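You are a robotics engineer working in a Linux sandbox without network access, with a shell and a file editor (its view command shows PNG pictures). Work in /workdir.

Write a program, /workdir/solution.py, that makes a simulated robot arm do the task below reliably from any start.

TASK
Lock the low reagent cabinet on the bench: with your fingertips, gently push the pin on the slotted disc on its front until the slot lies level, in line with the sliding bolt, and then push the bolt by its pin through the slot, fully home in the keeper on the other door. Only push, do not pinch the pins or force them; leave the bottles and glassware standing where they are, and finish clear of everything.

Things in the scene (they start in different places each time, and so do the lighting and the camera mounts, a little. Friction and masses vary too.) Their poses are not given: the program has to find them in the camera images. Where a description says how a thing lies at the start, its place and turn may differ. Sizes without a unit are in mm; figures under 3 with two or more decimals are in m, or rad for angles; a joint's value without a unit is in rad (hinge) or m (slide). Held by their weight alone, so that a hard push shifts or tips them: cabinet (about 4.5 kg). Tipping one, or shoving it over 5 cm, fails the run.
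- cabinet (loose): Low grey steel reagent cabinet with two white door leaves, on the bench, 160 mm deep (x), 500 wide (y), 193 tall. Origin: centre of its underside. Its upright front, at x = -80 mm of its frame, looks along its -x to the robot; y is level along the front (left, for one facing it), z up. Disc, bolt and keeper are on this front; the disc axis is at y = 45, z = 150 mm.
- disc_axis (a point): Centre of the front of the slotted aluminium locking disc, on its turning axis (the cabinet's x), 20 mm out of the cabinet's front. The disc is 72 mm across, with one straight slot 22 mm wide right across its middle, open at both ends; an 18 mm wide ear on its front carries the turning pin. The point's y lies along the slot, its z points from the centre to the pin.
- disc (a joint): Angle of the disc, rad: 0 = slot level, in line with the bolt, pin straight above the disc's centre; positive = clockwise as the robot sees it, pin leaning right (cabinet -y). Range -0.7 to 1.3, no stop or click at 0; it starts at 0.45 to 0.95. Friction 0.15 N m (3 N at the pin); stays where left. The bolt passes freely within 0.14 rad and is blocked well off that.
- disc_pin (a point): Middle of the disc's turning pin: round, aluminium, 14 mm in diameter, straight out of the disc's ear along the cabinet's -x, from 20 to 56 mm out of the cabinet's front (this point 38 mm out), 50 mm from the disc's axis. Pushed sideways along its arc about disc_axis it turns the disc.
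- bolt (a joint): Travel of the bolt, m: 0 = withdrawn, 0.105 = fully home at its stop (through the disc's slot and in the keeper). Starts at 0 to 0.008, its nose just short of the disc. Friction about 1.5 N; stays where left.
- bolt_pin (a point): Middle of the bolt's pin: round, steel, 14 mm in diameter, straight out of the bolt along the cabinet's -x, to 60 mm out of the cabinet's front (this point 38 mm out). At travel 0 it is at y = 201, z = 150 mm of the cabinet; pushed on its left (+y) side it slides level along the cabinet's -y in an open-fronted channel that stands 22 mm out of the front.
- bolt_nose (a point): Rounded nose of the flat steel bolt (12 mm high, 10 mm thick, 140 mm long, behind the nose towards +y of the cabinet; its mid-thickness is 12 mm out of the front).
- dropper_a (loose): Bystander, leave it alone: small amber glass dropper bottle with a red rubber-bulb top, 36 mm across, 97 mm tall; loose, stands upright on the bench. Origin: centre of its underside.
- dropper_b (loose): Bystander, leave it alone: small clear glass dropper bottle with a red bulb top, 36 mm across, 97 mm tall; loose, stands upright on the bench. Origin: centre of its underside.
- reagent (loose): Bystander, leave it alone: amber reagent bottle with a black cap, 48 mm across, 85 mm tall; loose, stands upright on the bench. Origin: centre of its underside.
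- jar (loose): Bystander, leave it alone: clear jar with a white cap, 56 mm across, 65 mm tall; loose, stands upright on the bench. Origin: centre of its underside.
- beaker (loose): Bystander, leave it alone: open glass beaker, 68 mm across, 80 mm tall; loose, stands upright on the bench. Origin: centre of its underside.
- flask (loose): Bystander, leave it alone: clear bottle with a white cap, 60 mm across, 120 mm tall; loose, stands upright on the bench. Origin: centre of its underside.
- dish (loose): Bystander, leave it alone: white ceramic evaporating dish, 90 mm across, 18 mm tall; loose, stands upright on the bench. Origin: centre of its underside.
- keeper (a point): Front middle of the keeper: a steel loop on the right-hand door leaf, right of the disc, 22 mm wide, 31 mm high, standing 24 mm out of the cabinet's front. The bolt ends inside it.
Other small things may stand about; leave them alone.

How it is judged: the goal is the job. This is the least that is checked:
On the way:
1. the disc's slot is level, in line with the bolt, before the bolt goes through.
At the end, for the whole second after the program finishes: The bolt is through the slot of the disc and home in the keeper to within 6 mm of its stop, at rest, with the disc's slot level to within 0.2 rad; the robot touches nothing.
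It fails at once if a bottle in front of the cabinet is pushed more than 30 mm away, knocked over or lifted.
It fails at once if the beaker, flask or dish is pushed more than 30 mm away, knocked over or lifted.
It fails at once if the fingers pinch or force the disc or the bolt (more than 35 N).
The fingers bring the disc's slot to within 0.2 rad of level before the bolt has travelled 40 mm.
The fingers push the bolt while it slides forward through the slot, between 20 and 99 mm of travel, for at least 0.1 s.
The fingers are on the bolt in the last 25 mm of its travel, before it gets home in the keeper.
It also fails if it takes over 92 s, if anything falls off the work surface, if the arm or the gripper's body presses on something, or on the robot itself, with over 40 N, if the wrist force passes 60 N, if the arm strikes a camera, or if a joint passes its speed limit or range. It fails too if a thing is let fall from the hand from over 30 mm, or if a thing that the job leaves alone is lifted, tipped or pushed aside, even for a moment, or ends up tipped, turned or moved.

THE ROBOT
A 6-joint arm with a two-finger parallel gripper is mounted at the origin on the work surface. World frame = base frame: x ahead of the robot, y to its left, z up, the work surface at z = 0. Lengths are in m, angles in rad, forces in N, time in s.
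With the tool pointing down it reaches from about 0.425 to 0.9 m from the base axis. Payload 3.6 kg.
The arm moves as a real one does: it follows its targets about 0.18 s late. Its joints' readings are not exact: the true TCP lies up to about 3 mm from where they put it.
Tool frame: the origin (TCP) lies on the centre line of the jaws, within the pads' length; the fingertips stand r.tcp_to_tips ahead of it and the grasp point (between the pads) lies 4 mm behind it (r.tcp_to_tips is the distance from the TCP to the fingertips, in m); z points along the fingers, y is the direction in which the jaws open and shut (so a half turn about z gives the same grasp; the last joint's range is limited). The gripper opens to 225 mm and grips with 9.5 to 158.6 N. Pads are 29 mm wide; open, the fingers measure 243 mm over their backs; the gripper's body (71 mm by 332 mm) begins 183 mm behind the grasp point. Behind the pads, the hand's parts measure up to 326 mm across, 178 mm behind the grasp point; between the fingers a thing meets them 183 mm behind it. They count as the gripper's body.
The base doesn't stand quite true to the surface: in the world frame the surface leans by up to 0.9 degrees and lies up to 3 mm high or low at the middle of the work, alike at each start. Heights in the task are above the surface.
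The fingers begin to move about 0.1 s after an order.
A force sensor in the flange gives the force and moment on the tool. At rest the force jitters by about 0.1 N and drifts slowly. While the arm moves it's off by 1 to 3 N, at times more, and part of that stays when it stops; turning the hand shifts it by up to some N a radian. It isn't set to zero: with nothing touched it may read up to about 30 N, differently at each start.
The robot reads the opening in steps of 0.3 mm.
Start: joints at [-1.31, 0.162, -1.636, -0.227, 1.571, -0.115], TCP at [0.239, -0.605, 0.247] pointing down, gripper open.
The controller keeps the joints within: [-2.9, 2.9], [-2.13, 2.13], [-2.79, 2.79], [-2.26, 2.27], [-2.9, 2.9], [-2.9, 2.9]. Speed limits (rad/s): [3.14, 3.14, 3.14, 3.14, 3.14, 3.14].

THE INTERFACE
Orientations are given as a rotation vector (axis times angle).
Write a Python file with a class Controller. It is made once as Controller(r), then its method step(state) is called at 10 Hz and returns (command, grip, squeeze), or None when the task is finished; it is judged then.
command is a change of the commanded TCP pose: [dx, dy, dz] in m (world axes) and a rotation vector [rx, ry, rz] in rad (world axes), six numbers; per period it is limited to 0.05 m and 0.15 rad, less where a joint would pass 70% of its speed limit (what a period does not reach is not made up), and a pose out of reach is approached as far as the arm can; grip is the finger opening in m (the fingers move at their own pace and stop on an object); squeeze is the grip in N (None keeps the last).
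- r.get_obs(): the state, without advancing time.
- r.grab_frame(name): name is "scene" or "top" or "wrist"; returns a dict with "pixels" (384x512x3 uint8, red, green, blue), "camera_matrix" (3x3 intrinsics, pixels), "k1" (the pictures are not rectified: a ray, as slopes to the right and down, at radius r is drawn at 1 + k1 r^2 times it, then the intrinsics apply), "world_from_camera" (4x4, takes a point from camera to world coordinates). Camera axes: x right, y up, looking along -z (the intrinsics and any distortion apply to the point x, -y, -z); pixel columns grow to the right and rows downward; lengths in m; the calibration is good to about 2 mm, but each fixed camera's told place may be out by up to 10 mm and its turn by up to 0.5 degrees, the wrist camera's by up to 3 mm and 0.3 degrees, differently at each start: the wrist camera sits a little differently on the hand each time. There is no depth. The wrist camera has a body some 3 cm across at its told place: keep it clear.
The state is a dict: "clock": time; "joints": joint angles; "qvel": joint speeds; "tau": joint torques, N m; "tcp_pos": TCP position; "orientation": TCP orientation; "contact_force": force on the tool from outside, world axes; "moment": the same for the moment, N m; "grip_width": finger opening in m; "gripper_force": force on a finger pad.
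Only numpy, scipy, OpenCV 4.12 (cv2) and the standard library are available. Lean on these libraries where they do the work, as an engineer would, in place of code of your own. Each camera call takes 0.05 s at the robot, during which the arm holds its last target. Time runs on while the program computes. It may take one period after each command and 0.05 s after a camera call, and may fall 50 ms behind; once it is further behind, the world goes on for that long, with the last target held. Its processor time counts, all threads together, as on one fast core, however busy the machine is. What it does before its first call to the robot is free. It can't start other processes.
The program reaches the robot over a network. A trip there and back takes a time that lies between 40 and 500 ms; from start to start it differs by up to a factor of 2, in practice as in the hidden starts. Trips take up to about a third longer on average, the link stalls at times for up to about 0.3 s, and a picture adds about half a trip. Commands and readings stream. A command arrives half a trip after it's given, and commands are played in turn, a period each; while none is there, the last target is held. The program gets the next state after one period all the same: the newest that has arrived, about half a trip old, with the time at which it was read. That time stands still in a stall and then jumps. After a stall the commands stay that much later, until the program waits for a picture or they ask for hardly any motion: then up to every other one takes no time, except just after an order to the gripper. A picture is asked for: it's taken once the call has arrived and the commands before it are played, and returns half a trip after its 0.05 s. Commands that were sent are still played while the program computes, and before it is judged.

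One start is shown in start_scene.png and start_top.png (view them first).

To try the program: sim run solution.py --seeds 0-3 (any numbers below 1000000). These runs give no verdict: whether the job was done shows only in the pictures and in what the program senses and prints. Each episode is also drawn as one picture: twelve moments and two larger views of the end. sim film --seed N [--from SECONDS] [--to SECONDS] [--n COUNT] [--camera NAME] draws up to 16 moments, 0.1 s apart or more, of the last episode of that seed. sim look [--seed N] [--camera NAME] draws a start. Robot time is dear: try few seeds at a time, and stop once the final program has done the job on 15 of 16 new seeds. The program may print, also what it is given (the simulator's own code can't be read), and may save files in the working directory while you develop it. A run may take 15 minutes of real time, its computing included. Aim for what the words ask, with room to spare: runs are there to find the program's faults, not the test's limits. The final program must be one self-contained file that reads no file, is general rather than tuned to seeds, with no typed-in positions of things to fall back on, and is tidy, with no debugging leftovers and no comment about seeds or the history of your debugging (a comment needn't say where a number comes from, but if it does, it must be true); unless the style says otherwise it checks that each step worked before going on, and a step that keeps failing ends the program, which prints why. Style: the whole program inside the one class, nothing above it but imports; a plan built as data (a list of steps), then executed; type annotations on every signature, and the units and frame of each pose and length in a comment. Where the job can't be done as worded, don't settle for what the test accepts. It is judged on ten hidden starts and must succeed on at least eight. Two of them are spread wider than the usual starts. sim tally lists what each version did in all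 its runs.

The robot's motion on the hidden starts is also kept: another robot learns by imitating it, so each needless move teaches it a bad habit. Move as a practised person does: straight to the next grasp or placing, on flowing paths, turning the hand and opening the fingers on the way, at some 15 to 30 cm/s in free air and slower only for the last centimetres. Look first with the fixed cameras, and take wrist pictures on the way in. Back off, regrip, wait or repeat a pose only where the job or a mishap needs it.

View /workdir/start_scene.png

View /workdir/start_top.png

```bash
cd /workdir; ls -la; sim --help; sim run --help; sim look --help; sim film --help; nproc; python -c "import matplotlib; print(1)"
```

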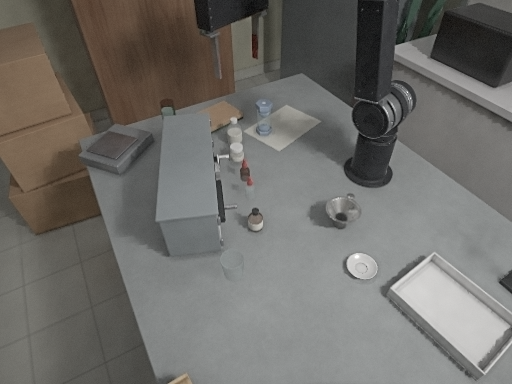

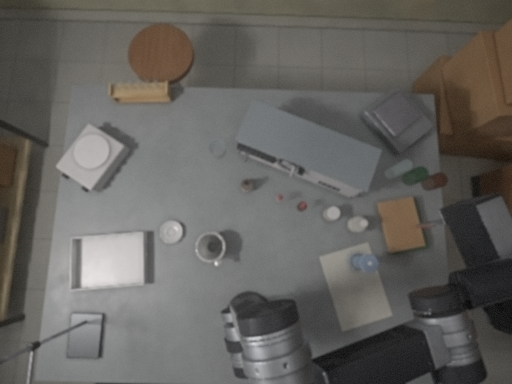

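```text
total 488
drwxr-xr-x  3 agent agent   4096 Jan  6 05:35 .
drwxr-xr-x 23 root  root    4096 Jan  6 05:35 ..
drwxr-xr-x  2 agent agent   4096 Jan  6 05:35 pics
-rw-r--r--  1 agent agent 248671 Jan  1  1970 start_scene.png
-rw-r--r--  1 agent agent 236121 Jan  1  1970 start_top.png
usage: sim [-h] {run,look,film,tally} ...

positional arguments:
  {run,look,film,tally}

options:
  -h, --help            show this help message and exit
usage: sim run [-h] [--seeds SEEDS] [--film] program

positional arguments:
  program

options:
  -h, --help     show this help message and exit
  --seeds SEEDS
  --film
usage: sim look [-h] [--seed SEED] [--camera CAMERA]

options:
  -h, --help       show this help message and exit
  --seed SEED
  --camera CAMERA
usage: sim film [-h] [--seed SEED] [--from START] [--to STOP] [--n N]
                [--camera CAMERA]

options:
  -h, --help       show this help message and exit
  --seed SEED
  --from START
  --to STOP
  --n N
  --camera CAMERA
4
Traceback (most recent call last):
  File "<string>", line 1, in <module>
    import matplotlib; print(1)
    ^^^^^^^^^^^^^^^^^
ModuleNotFoundError: No module named 'matplotlib'
```

```bash
cd /workdir; for s in 0 1 2 3 4 5; do sim look --seed $s; done; sim look --seed 0 --camera wrist; sim look --seed 0 --camera top; ls pics; python -V; python -c "import scipy,numpy;print(scipy.__version__,numpy.__version__)"
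```

```text
picture: /workdir/pics/look_1.png
picture: /workdir/pics/look_2.png
picture: /workdir/pics/look_3.png
picture: /workdir/pics/look_4.png
picture: /workdir/pics/look_5.png
picture: /workdir/pics/look_6.png
picture: /workdir/pics/look_7.png
picture: /workdir/pics/look_8.png
look_1.png
look_2.png
look_3.png
look_4.png
look_5.png
look_6.png
look_7.png
look_8.png
Python 3.13.15
1.16.1 2.3.5
```

View /workdir/pics/look_1.png

View /workdir/pics/look_7.png

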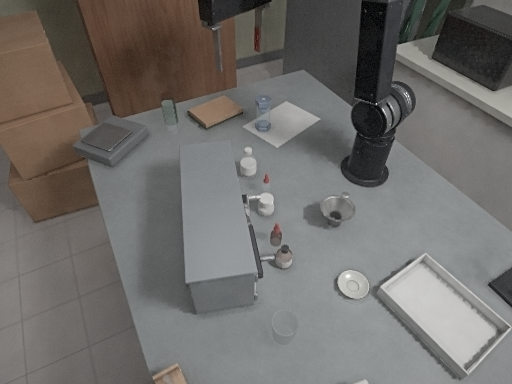

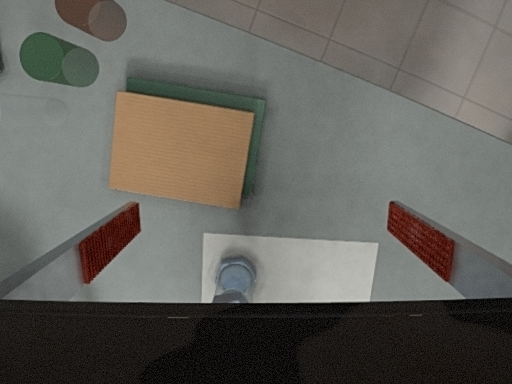

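```bash
cd /workdir; mkdir -p data; cat > grab.py <<'E'
import numpy as np, pickle, os, glob
class Controller:
    def __init__(s, r):
        s.r=r
    def step(s, st):
        d={n:s.r.grab_frame(n) for n in ("scene","top","wrist")}
        d['st']=st
        import time
        k=abs(hash(d['top']['pixels'].tobytes()))%100000
        pickle.dump(d,open(f'/workdir/data/g_{k}.pkl','wb'))
        np.set_printoptions(precision=4,suppress=True)
        print(k,s.r.tcp_to_tips, [a for a in dir(s.r) if not a.startswith('_')])
        return None
E
sim run grab.py --seeds 0-11; ls data; sim tally
```

```text
seed 0: ran (3.35 s)
  peaks (forces smoothed over 0.04 s; joint_speed as a share of its limit): {'wrist_N': 0.27, 'joint_speed': 0.0}
  printed:
    63491 0.008 ['Unreachable', 'get_obs', 'grab_frame', 'tcp_to_tips']
seed 1: ran (2.68 s)
  peaks (forces smoothed over 0.04 s; joint_speed as a share of its limit): {'wrist_N': 0.27, 'joint_speed': 0.0}
  printed:
    52661 0.008 ['Unreachable', 'get_obs', 'grab_frame', 'tcp_to_tips']
seed 2: ran (2.66 s)
  peaks (forces smoothed over 0.04 s; joint_speed as a share of its limit): {'wrist_N': 0.27, 'joint_speed': 0.0}
  printed:
    84763 0.008 ['Unreachable', 'get_obs', 'grab_frame', 'tcp_to_tips']
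seed 3: ran (2.59 s)
  peaks (forces smoothed over 0.04 s; joint_speed as a share of its limit): {'wrist_N': 0.27, 'joint_speed': 0.0}
  printed:
    99902 0.008 ['Unreachable', 'get_obs', 'grab_frame', 'tcp_to_tips']
seed 4: ran (3.23 s)
  peaks (forces smoothed over 0.04 s; joint_speed as a share of its limit): {'wrist_N': 0.27, 'joint_speed': 0.0}
  printed:
    90154 0.008 ['Unreachable', 'get_obs', 'grab_frame', 'tcp_to_tips']
seed 5: ran (3.23 s)
  peaks (forces smoothed over 0.04 s; joint_speed as a share of its limit): {'wrist_N': 0.27, 'joint_speed': 0.0}
  printed:
    79991 0.008 ['Unreachable', 'get_obs', 'grab_frame', 'tcp_to_tips']
seed 6: ran (3.0 s)
  peaks (forces smoothed over 0.04 s; joint_speed as a share of its limit): {'wrist_N': 0.27, 'joint_speed': 0.0}
  printed:
    79007 0.008 ['Unreachable', 'get_obs', 'grab_frame', 'tcp_to_tips']
seed 7: ran (3.07 s)
  peaks (forces smoothed over 0.04 s; joint_speed as a share of its limit): {'wrist_N': 0.27, 'joint_speed': 0.0}
  printed:
    28018 0.008 ['Unreachable', 'get_obs', 'grab_frame', 'tcp_to_tips']
seed 8: ran (3.21 s)
  peaks (forces smoothed over 0.04 s; joint_speed as a share of its limit): {'wrist_N': 0.27, 'joint_speed': 0.0}
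  printed:
    48292 0.008 ['Unreachable', 'get_obs', 'grab_frame', 'tcp_to_tips']
seed 9: ran (3.06 s)
  peaks (forces smoothed over 0.04 s; joint_speed as a share of its limit): {'wrist_N': 0.27, 'joint_speed': 0.0}
  printed:
    74871 0.008 ['Unreachable', 'get_obs', 'grab_frame', 'tcp_to_tips']
seed 10: ran (3.38 s)
  peaks (forces smoothed over 0.04 s; joint_speed as a share of its limit): {'wrist_N': 0.27, 'joint_speed': 0.0}
  printed:
    7792 0.008 ['Unreachable', 'get_obs', 'grab_frame', 'tcp_to_tips']
seed 11: ran (2.82 s)
  peaks (forces smoothed over 0.04 s; joint_speed as a share of its limit): {'wrist_N': 0.27, 'joint_speed': 0.0}
  printed:
    22471 0.008 ['Unreachable', 'get_obs', 'grab_frame', 'tcp_to_tips']
12 run
g_22471.pkl
g_28018.pkl
g_48292.pkl
g_52661.pkl
g_63491.pkl
g_74871.pkl
g_7792.pkl
g_79007.pkl
g_79991.pkl
g_84763.pkl
g_90154.pkl
g_99902.pkl
version 1, grab.py: 12 runs, on seeds 0-11; peak wrist force 0 N, highest fall 0 mm, largest shift of a thing to be left alone 0 mm
The program as it stands hasn't run.
```

```bash
cd /workdir; i=0; for k in 63491 52661 84763 99902 90154 79991 79007 28018 48292 74871 7792 22471; do mv data/g_$k.pkl data/s$i.pkl; i=$((i+1)); done
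cat > v.py <<'E'
import pickle,numpy as np,cv2
np.set_printoptions(precision=4,suppress=True)
from scipy.spatial.transform import Rotation as R
D=[pickle.load(open(f'data/s{i}.pkl','rb')) for i in range(12)]
for d in D[:2]:
    for n in ('scene','top','wrist'):
        print(n,d[n]['camera_matrix'],d[n]['k1'],d[n]['world_from_camera'],d[n].keys(),sep='\n')
    print(d['st'])
    T=np.eye(4);T[:3,:3]=R.from_rotvec(d['st']['orientation']).as_matrix();T[:3,3]=d['st']['tcp_pos']
    print(T,np.linalg.inv(T)@d['wrist']['world_from_camera'])
for n,(x0,x1,y0,y1) in dict(top=(170,430,60,270),scene=(100,360,90,350)).items():
    ims=[cv2.resize(d[n]['pixels'][y0:y1,x0:x1,::-1],None,fx=2,fy=2,interpolation=cv2.INTER_CUBIC) for d in D]
    cv2.imwrite(f'pics/{n}.png',np.vstack([np.hstack(ims[i:i+4]) for i in (0,4,8)]))
E
python v.py
```

View /workdir/pics/top.png

View /workdir/pics/scene.png

```text
scene
[[344.6173   0.     253.4718]
 [  0.     344.6173 189.073 ]
 [  0.       0.       1.    ]]
-0.04423617829524212
[[-0.8818 -0.3332  0.3339  0.8411]
 [ 0.4714 -0.645   0.6014  0.6524]
 [ 0.015   0.6877  0.7258  0.9206]
 [ 0.      0.      0.      1.    ]]
dict_keys(['pixels', 'camera_matrix', 'k1', 'world_from_camera'])
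top
[[308.0181   0.     259.443 ]
 [  0.     308.0181 190.9134]
 [  0.       0.       1.    ]]
-0.011805678570542705
[[-0.0101  0.9812 -0.193   0.2747]
 [-0.9999 -0.0107 -0.002  -0.0265]
 [-0.0041  0.1929  0.9812  1.254 ]
 [ 0.      0.      0.      1.    ]]
dict_keys(['pixels', 'camera_matrix', 'k1', 'world_from_camera'])
wrist
[[337.2391   0.     257.0521]
 [  0.     337.2391 188.3641]
 [  0.       0.       1.    ]]
-0.06409309649570576
[[-0.9308  0.3574  0.077   0.2756]
 [-0.3656 -0.9094 -0.1985 -0.6833]
 [-0.0009 -0.2129  0.9771  0.5322]
 [ 0.      0.      0.      1.    ]]
dict_keys(['pixels', 'camera_matrix', 'k1', 'world_from_camera'])
{'clock': 0.0, 'joints': array([-1.3103,  0.1618, -1.6363, -0.2264,  1.5708, -0.1154]), 'qvel': array([ 0.0009, -0.0005, -0.0013, -0.    , -0.0013,  0.    ]), 'tau': array([ -0.0243, -50.6433,  45.9814, -11.0989,   0.0065,   0.0025]), 'tcp_pos': array([ 0.2385, -0.6044,  0.2461]), 'orientation': array([-2.5969,  1.767 ,  0.001 ]), 'contact_force': array([  6.8455,  13.2329, -22.17  ]), 'moment': array([ 0.4348, -0.0208,  0.1234]), 'gripper_force': 0.0, 'grip_width': 0.224924}
[[ 0.367  -0.9302 -0.0002  0.2385]
 [-0.9302 -0.367   0.0008 -0.6044]
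 [-0.0009 -0.0001 -1.      0.2461]
 [ 0.      0.      0.      1.    ]] [[-0.0016  0.9773  0.2121  0.0867]
 [ 1.      0.0014  0.0011 -0.0056]
 [ 0.0008  0.2121 -0.9773 -0.2862]
 [ 0.      0.      0.      1.    ]]
scene
[[344.6173   0.     253.4718]
 [  0.     344.6173 189.073 ]
 [  0.       0.       1.    ]]
-0.04423617829524212
[[-0.8722 -0.3482  0.3435  0.8456]
 [ 0.489  -0.6349  0.5981  0.6324]
 [ 0.0098  0.6896  0.7241  0.8783]
 [ 0.      0.      0.      1.    ]]
dict_keys(['pixels', 'camera_matrix', 'k1', 'world_from_camera'])
top
[[308.0181   0.     259.443 ]
 [  0.     308.0181 190.9134]
 [  0.       0.       1.    ]]
-0.011805678570542705
[[-0.0412  0.9787 -0.2013  0.2523]
 [-0.999  -0.0438 -0.0087 -0.0145]
 [-0.0173  0.2008  0.9795  1.272 ]
 [ 0.      0.      0.      1.    ]]
dict_keys(['pixels', 'camera_matrix', 'k1', 'world_from_camera'])
wrist
[[337.2391   0.     257.0521]
 [  0.     337.2391 188.3641]
 [  0.       0.       1.    ]]
-0.06409309649570576
[[-0.9308  0.3574  0.077   0.2756]
 [-0.3656 -0.9094 -0.1985 -0.6833]
 [-0.0009 -0.2129  0.9771  0.5322]
 [ 0.      0.      0.      1.    ]]
dict_keys(['pixels', 'camera_matrix', 'k1', 'world_from_camera'])
{'clock': 0.0, 'joints': array([-1.3103,  0.1619, -1.6363, -0.2264,  1.5708, -0.1153]), 'qvel': array([-0.0003,  0.0003, -0.001 ,  0.0006,  0.002 ,  0.0015]), 'tau': array([ -0.0229, -50.6515,  45.9845, -11.098 ,   0.0134,   0.0058]), 'tcp_pos': array([ 0.2385, -0.6044,  0.246 ]), 'orientation': array([-2.5968,  1.7671,  0.0011]), 'contact_force': array([  1.9915, -12.5613,  -5.7154]), 'moment': array([0.046 , 0.0068, 0.0229]), 'gripper_force': 0.0, 'grip_width': 0.224924}
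[[ 0.367  -0.9302 -0.0002  0.2385]
 [-0.9302 -0.367   0.0009 -0.6044]
 [-0.0009 -0.0001 -1.      0.246 ]
 [ 0.      0.      0.      1.    ]] [[-0.0015  0.9773  0.212   0.0867]
 [ 1.      0.0013  0.0011 -0.0056]
 [ 0.0008  0.212  -0.9773 -0.2862]
 [ 0.      0.      0.      1.    ]]
```

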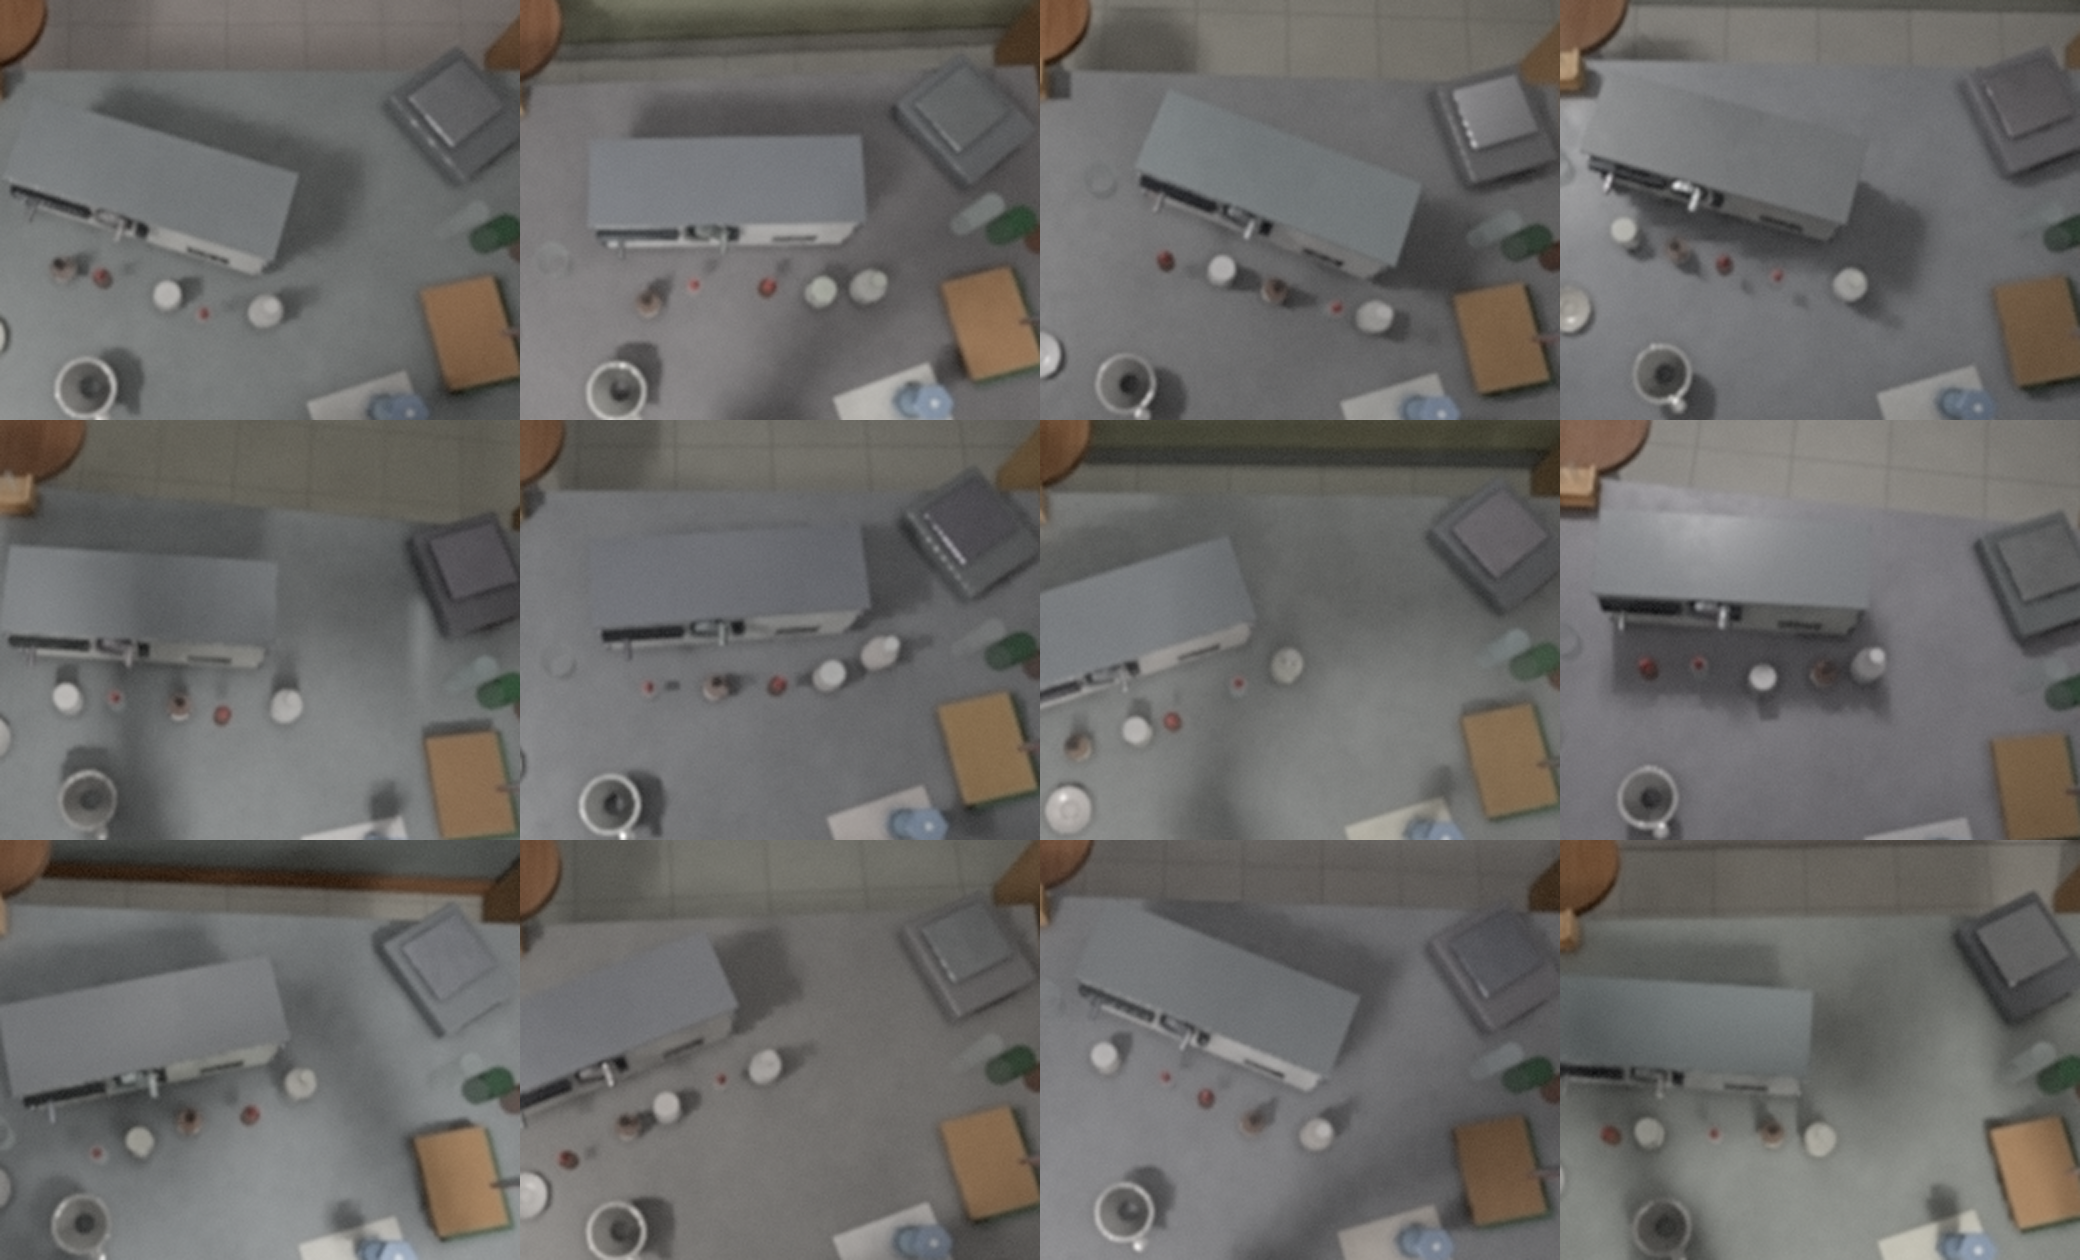

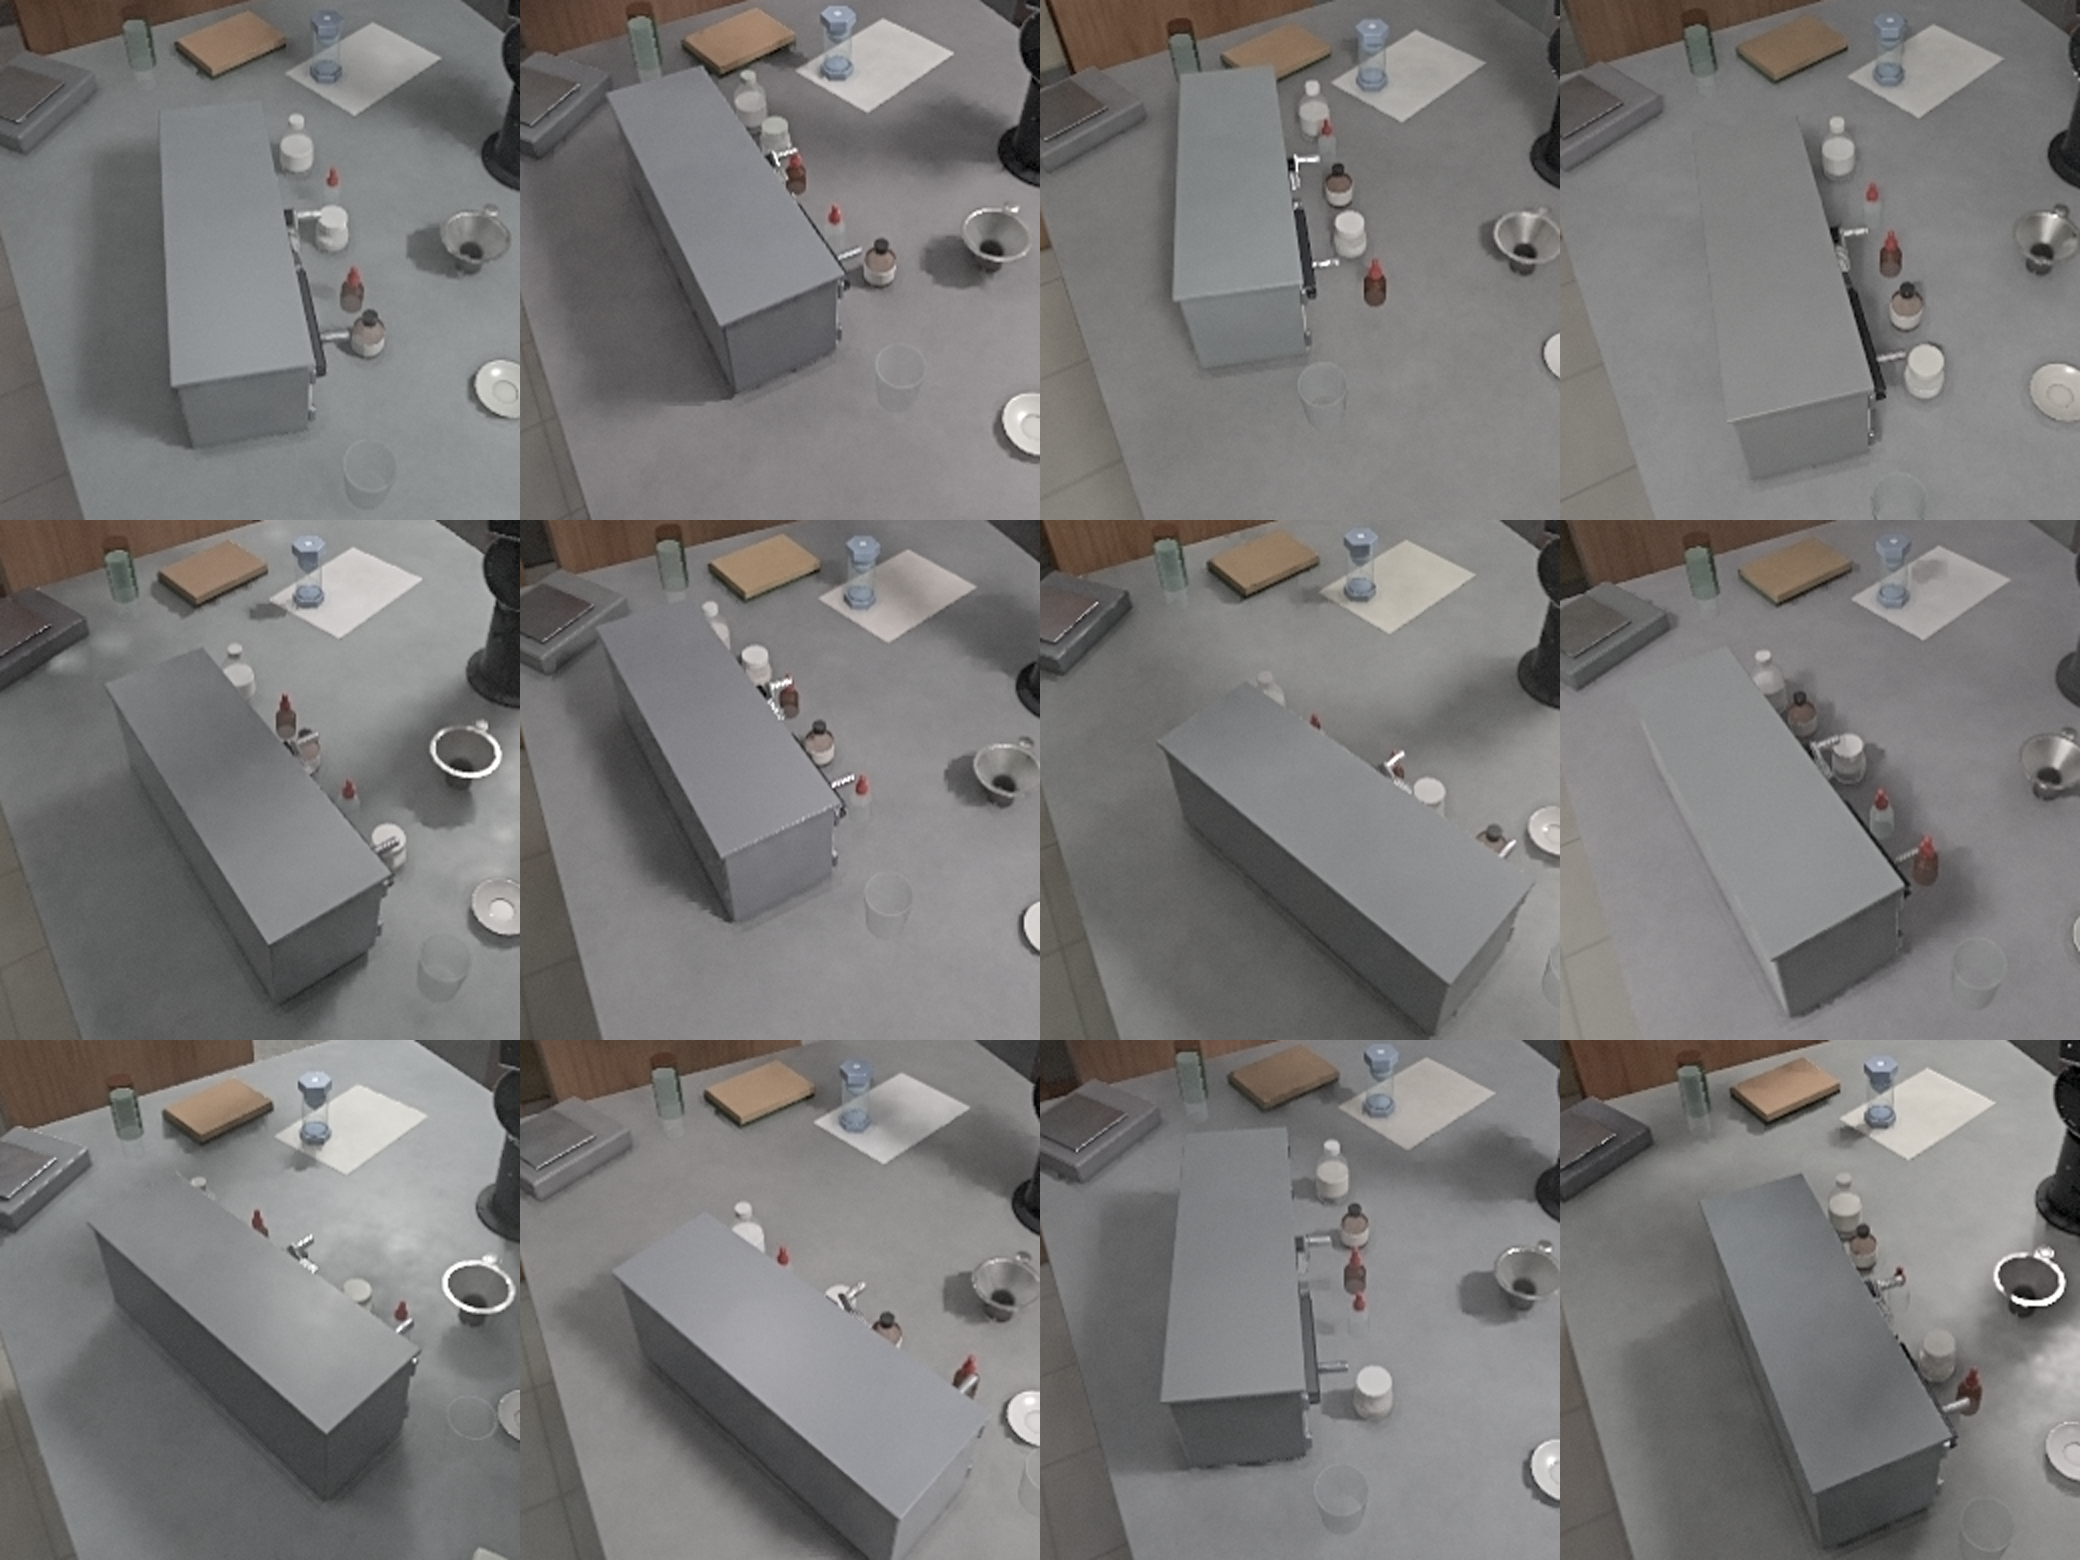

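```bash
cd /workdir; cat > lib.py <<'E'
import numpy as np,cv2,pickle,time
from scipy.spatial.transform import Rotation as R
np.set_printoptions(precision=4,suppress=True,linewidth=160)
def project(f,P):
    T=f['world_from_camera'];c=(P-T[:3,3])@T[:3,:3]
    s=np.stack([c[...,0],-c[...,1]],-1)/-c[...,2:]
    s=s*(1+f['k1']*np.minimum((s**2).sum(-1,keepdims=True),2))
    K=f['camera_matrix'];return s*[K[0,0],K[1,1]]+K[:2,2]
def lid_scores(f,yaws,cell=0.004):
    n=301;c=np.array([0.65,0.])
    g=(np.arange(n)-n//2)*cell
    P=np.stack([*np.meshgrid(g+c[0],g+c[1],indexing='ij'),np.full((n,n),0.193)],-1)
    uv=project(f,P).astype(np.float32)
    im=cv2.GaussianBlur(np.log(f['pixels'].astype(np.float32)+10).mean(2),(0,0),0.8)
    o=cv2.remap(im,uv,None,cv2.INTER_LINEAR,borderMode=cv2.BORDER_REPLICATE)
    out=[]
    for a in yaws:
        M=cv2.getRotationMatrix2D((n//2,n//2),-np.degrees(a),1)
        w=cv2.warpAffine(o,M,(n,n),borderMode=cv2.BORDER_REPLICATE)
        gx=cv2.blur(cv2.Sobel(w,-1,0,1,scale=1/8),(9,1)); gy=cv2.blur(cv2.Sobel(w,-1,1,0,scale=1/8),(1,9))
        def ridge(g,ax):
            g=np.abs(g);g=g/(g+0.015)
            return g-0.5*(np.roll(g,3,ax)+np.roll(g,-3,ax))*0.7
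        ex=cv2.blur(ridge(gx,0),(119,1));ey=cv2.blur(ridge(gy,1),(1,35))
        s=np.roll(ex,20,0)+np.roll(ex,-20,0)+0.6*(np.roll(ey,63,1)+np.roll(ey,-63,1))
        out.append(cv2.warpAffine(s,M,(n,n),flags=cv2.INTER_LINEAR|cv2.WARP_INVERSE_MAP))
    return np.array(out),g+c[0],g+c[1]
def draw(f,pose,segs,sc=2):
    im=cv2.resize(f['pixels'][...,::-1],None,fx=sc,fy=sc,interpolation=cv2.INTER_CUBIC)
    for a,b in segs:
        P=np.linspace(a,b,10)@R.from_rotvec([0,0,pose[2]]).as_matrix().T+[pose[0],pose[1],0]
        uv=(project(f,P)+.5)*sc-.5
        cv2.polylines(im,[(uv*16).astype(np.int32)],False,(0,255,0),1,cv2.LINE_AA,4)
    return im
E
cat > c.py <<'E'
from lib import *
yaws=np.arange(-0.8,0.81,0.025)
L=[(-.08,-.25,.193),(-.08,.25,.193),(.08,.25,.193),(.08,-.25,.193)]
segs=[(L[i],L[(i+1)%4]) for i in range(4)]
ims=[]
for i in range(12):
    d=pickle.load(open(f'data/s{i}.pkl','rb'));t=time.process_time()
    S={n:lid_scores(d[n],yaws) for n in('top','scene')}
    X,Y=S['top'][1:]
    def best(s):
        k=np.unravel_index(s.argmax(),s.shape);m=s.copy();m[max(k[0]-4,0):k[0]+5,k[1]-10:k[1]+11,k[2]-10:k[2]+11]=0
        return np.array([X[k[1]],Y[k[2]],yaws[k[0]],s.max(),m.max()])
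    J=S['top'][0]+np.array([cv2.dilate(s,np.ones((9,9))) for s in S['scene'][0]])
    p=best(J)
    print(i,best(S['top'][0]),best(S['scene'][0]),p,time.process_time()-t)
    ims.append(draw(d['top'],p,segs)[120:540,260:860])
cv2.imwrite('pics/top.png',np.vstack([np.hstack(ims[i:i+3]) for i in (0,3,6,9)]))
E
python c.py
```

View /workdir/pics/top.png

```text
0 [ 0.642   0.028  -0.3     1.4701  1.1492] [ 0.63    0.028  -0.325   1.6729  1.2487] [ 0.642   0.028  -0.325   3.1427  2.0261] 0.6926914549999998
1 [ 0.626  -0.06    0.      1.6145  1.2951] [ 0.642  -0.064  -0.025   1.7927  1.3143] [ 0.626  -0.06   -0.025   3.405   2.3595] 0.6765329980000001
2 [ 0.658  -0.128  -0.35    1.4741  1.2665] [ 0.646  -0.104  -0.35    1.813   1.4105] [ 0.658  -0.124  -0.35    3.1323  2.1505] 0.544595664
3 [ 0.686  0.032 -0.25   1.246  1.082] [ 0.686   0.044  -0.25    1.2966  1.1175] [ 0.686   0.032  -0.25    2.5426  1.9341] 0.6201873299999998
4 [0.634  0.08   0.025  1.4338 1.0888] [0.638  0.084  0.025  1.5303 1.3343] [0.634  0.08   0.025  2.9641 1.9437] 0.5627867240000004
5 [ 0.67   -0.076   0.05    1.2068  1.0991] [ 0.682  -0.076   0.05    1.4971  1.339 ] [ 0.67   -0.076   0.05    2.7038  1.9578] 0.5540938299999993
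6 [0.598  0.176  0.35   1.299  1.0345] [0.61   0.18   0.325  1.4128 1.1915] [0.602  0.176  0.325  2.6918 2.0472] 0.6017889369999994
7 [0.206  0.316  0.05   1.0496 1.0353] [0.702  0.044  0.05   1.1424 1.0595] [0.71   0.04   0.05   2.1759 1.7827] 0.5579765699999992
8 [0.626  0.036  0.225  1.5502 1.0533] [0.634  0.044  0.25   1.4319 1.2385] [0.626  0.036  0.25   2.9163 1.9515] 0.5751808049999996
9 [0.666  0.172  0.35   1.2817 1.0662] [0.65   0.176  0.35   1.6354 1.4143] [0.666  0.172  0.35   2.9171 1.994 ] 0.533200377
10 [ 0.678  -0.016  -0.35    1.4462  1.1463] [ 0.682  -0.004  -0.375   1.6581  1.3152] [ 0.682  -0.016  -0.375   3.0665  2.2107] 0.5541638579999999
11 [ 0.622   0.12   -0.075   1.3048  1.2002] [ 0.63    0.116  -0.075   1.5955  1.1591] [ 0.622   0.12   -0.075   2.9003  1.9464] 0.5413036009999992
```

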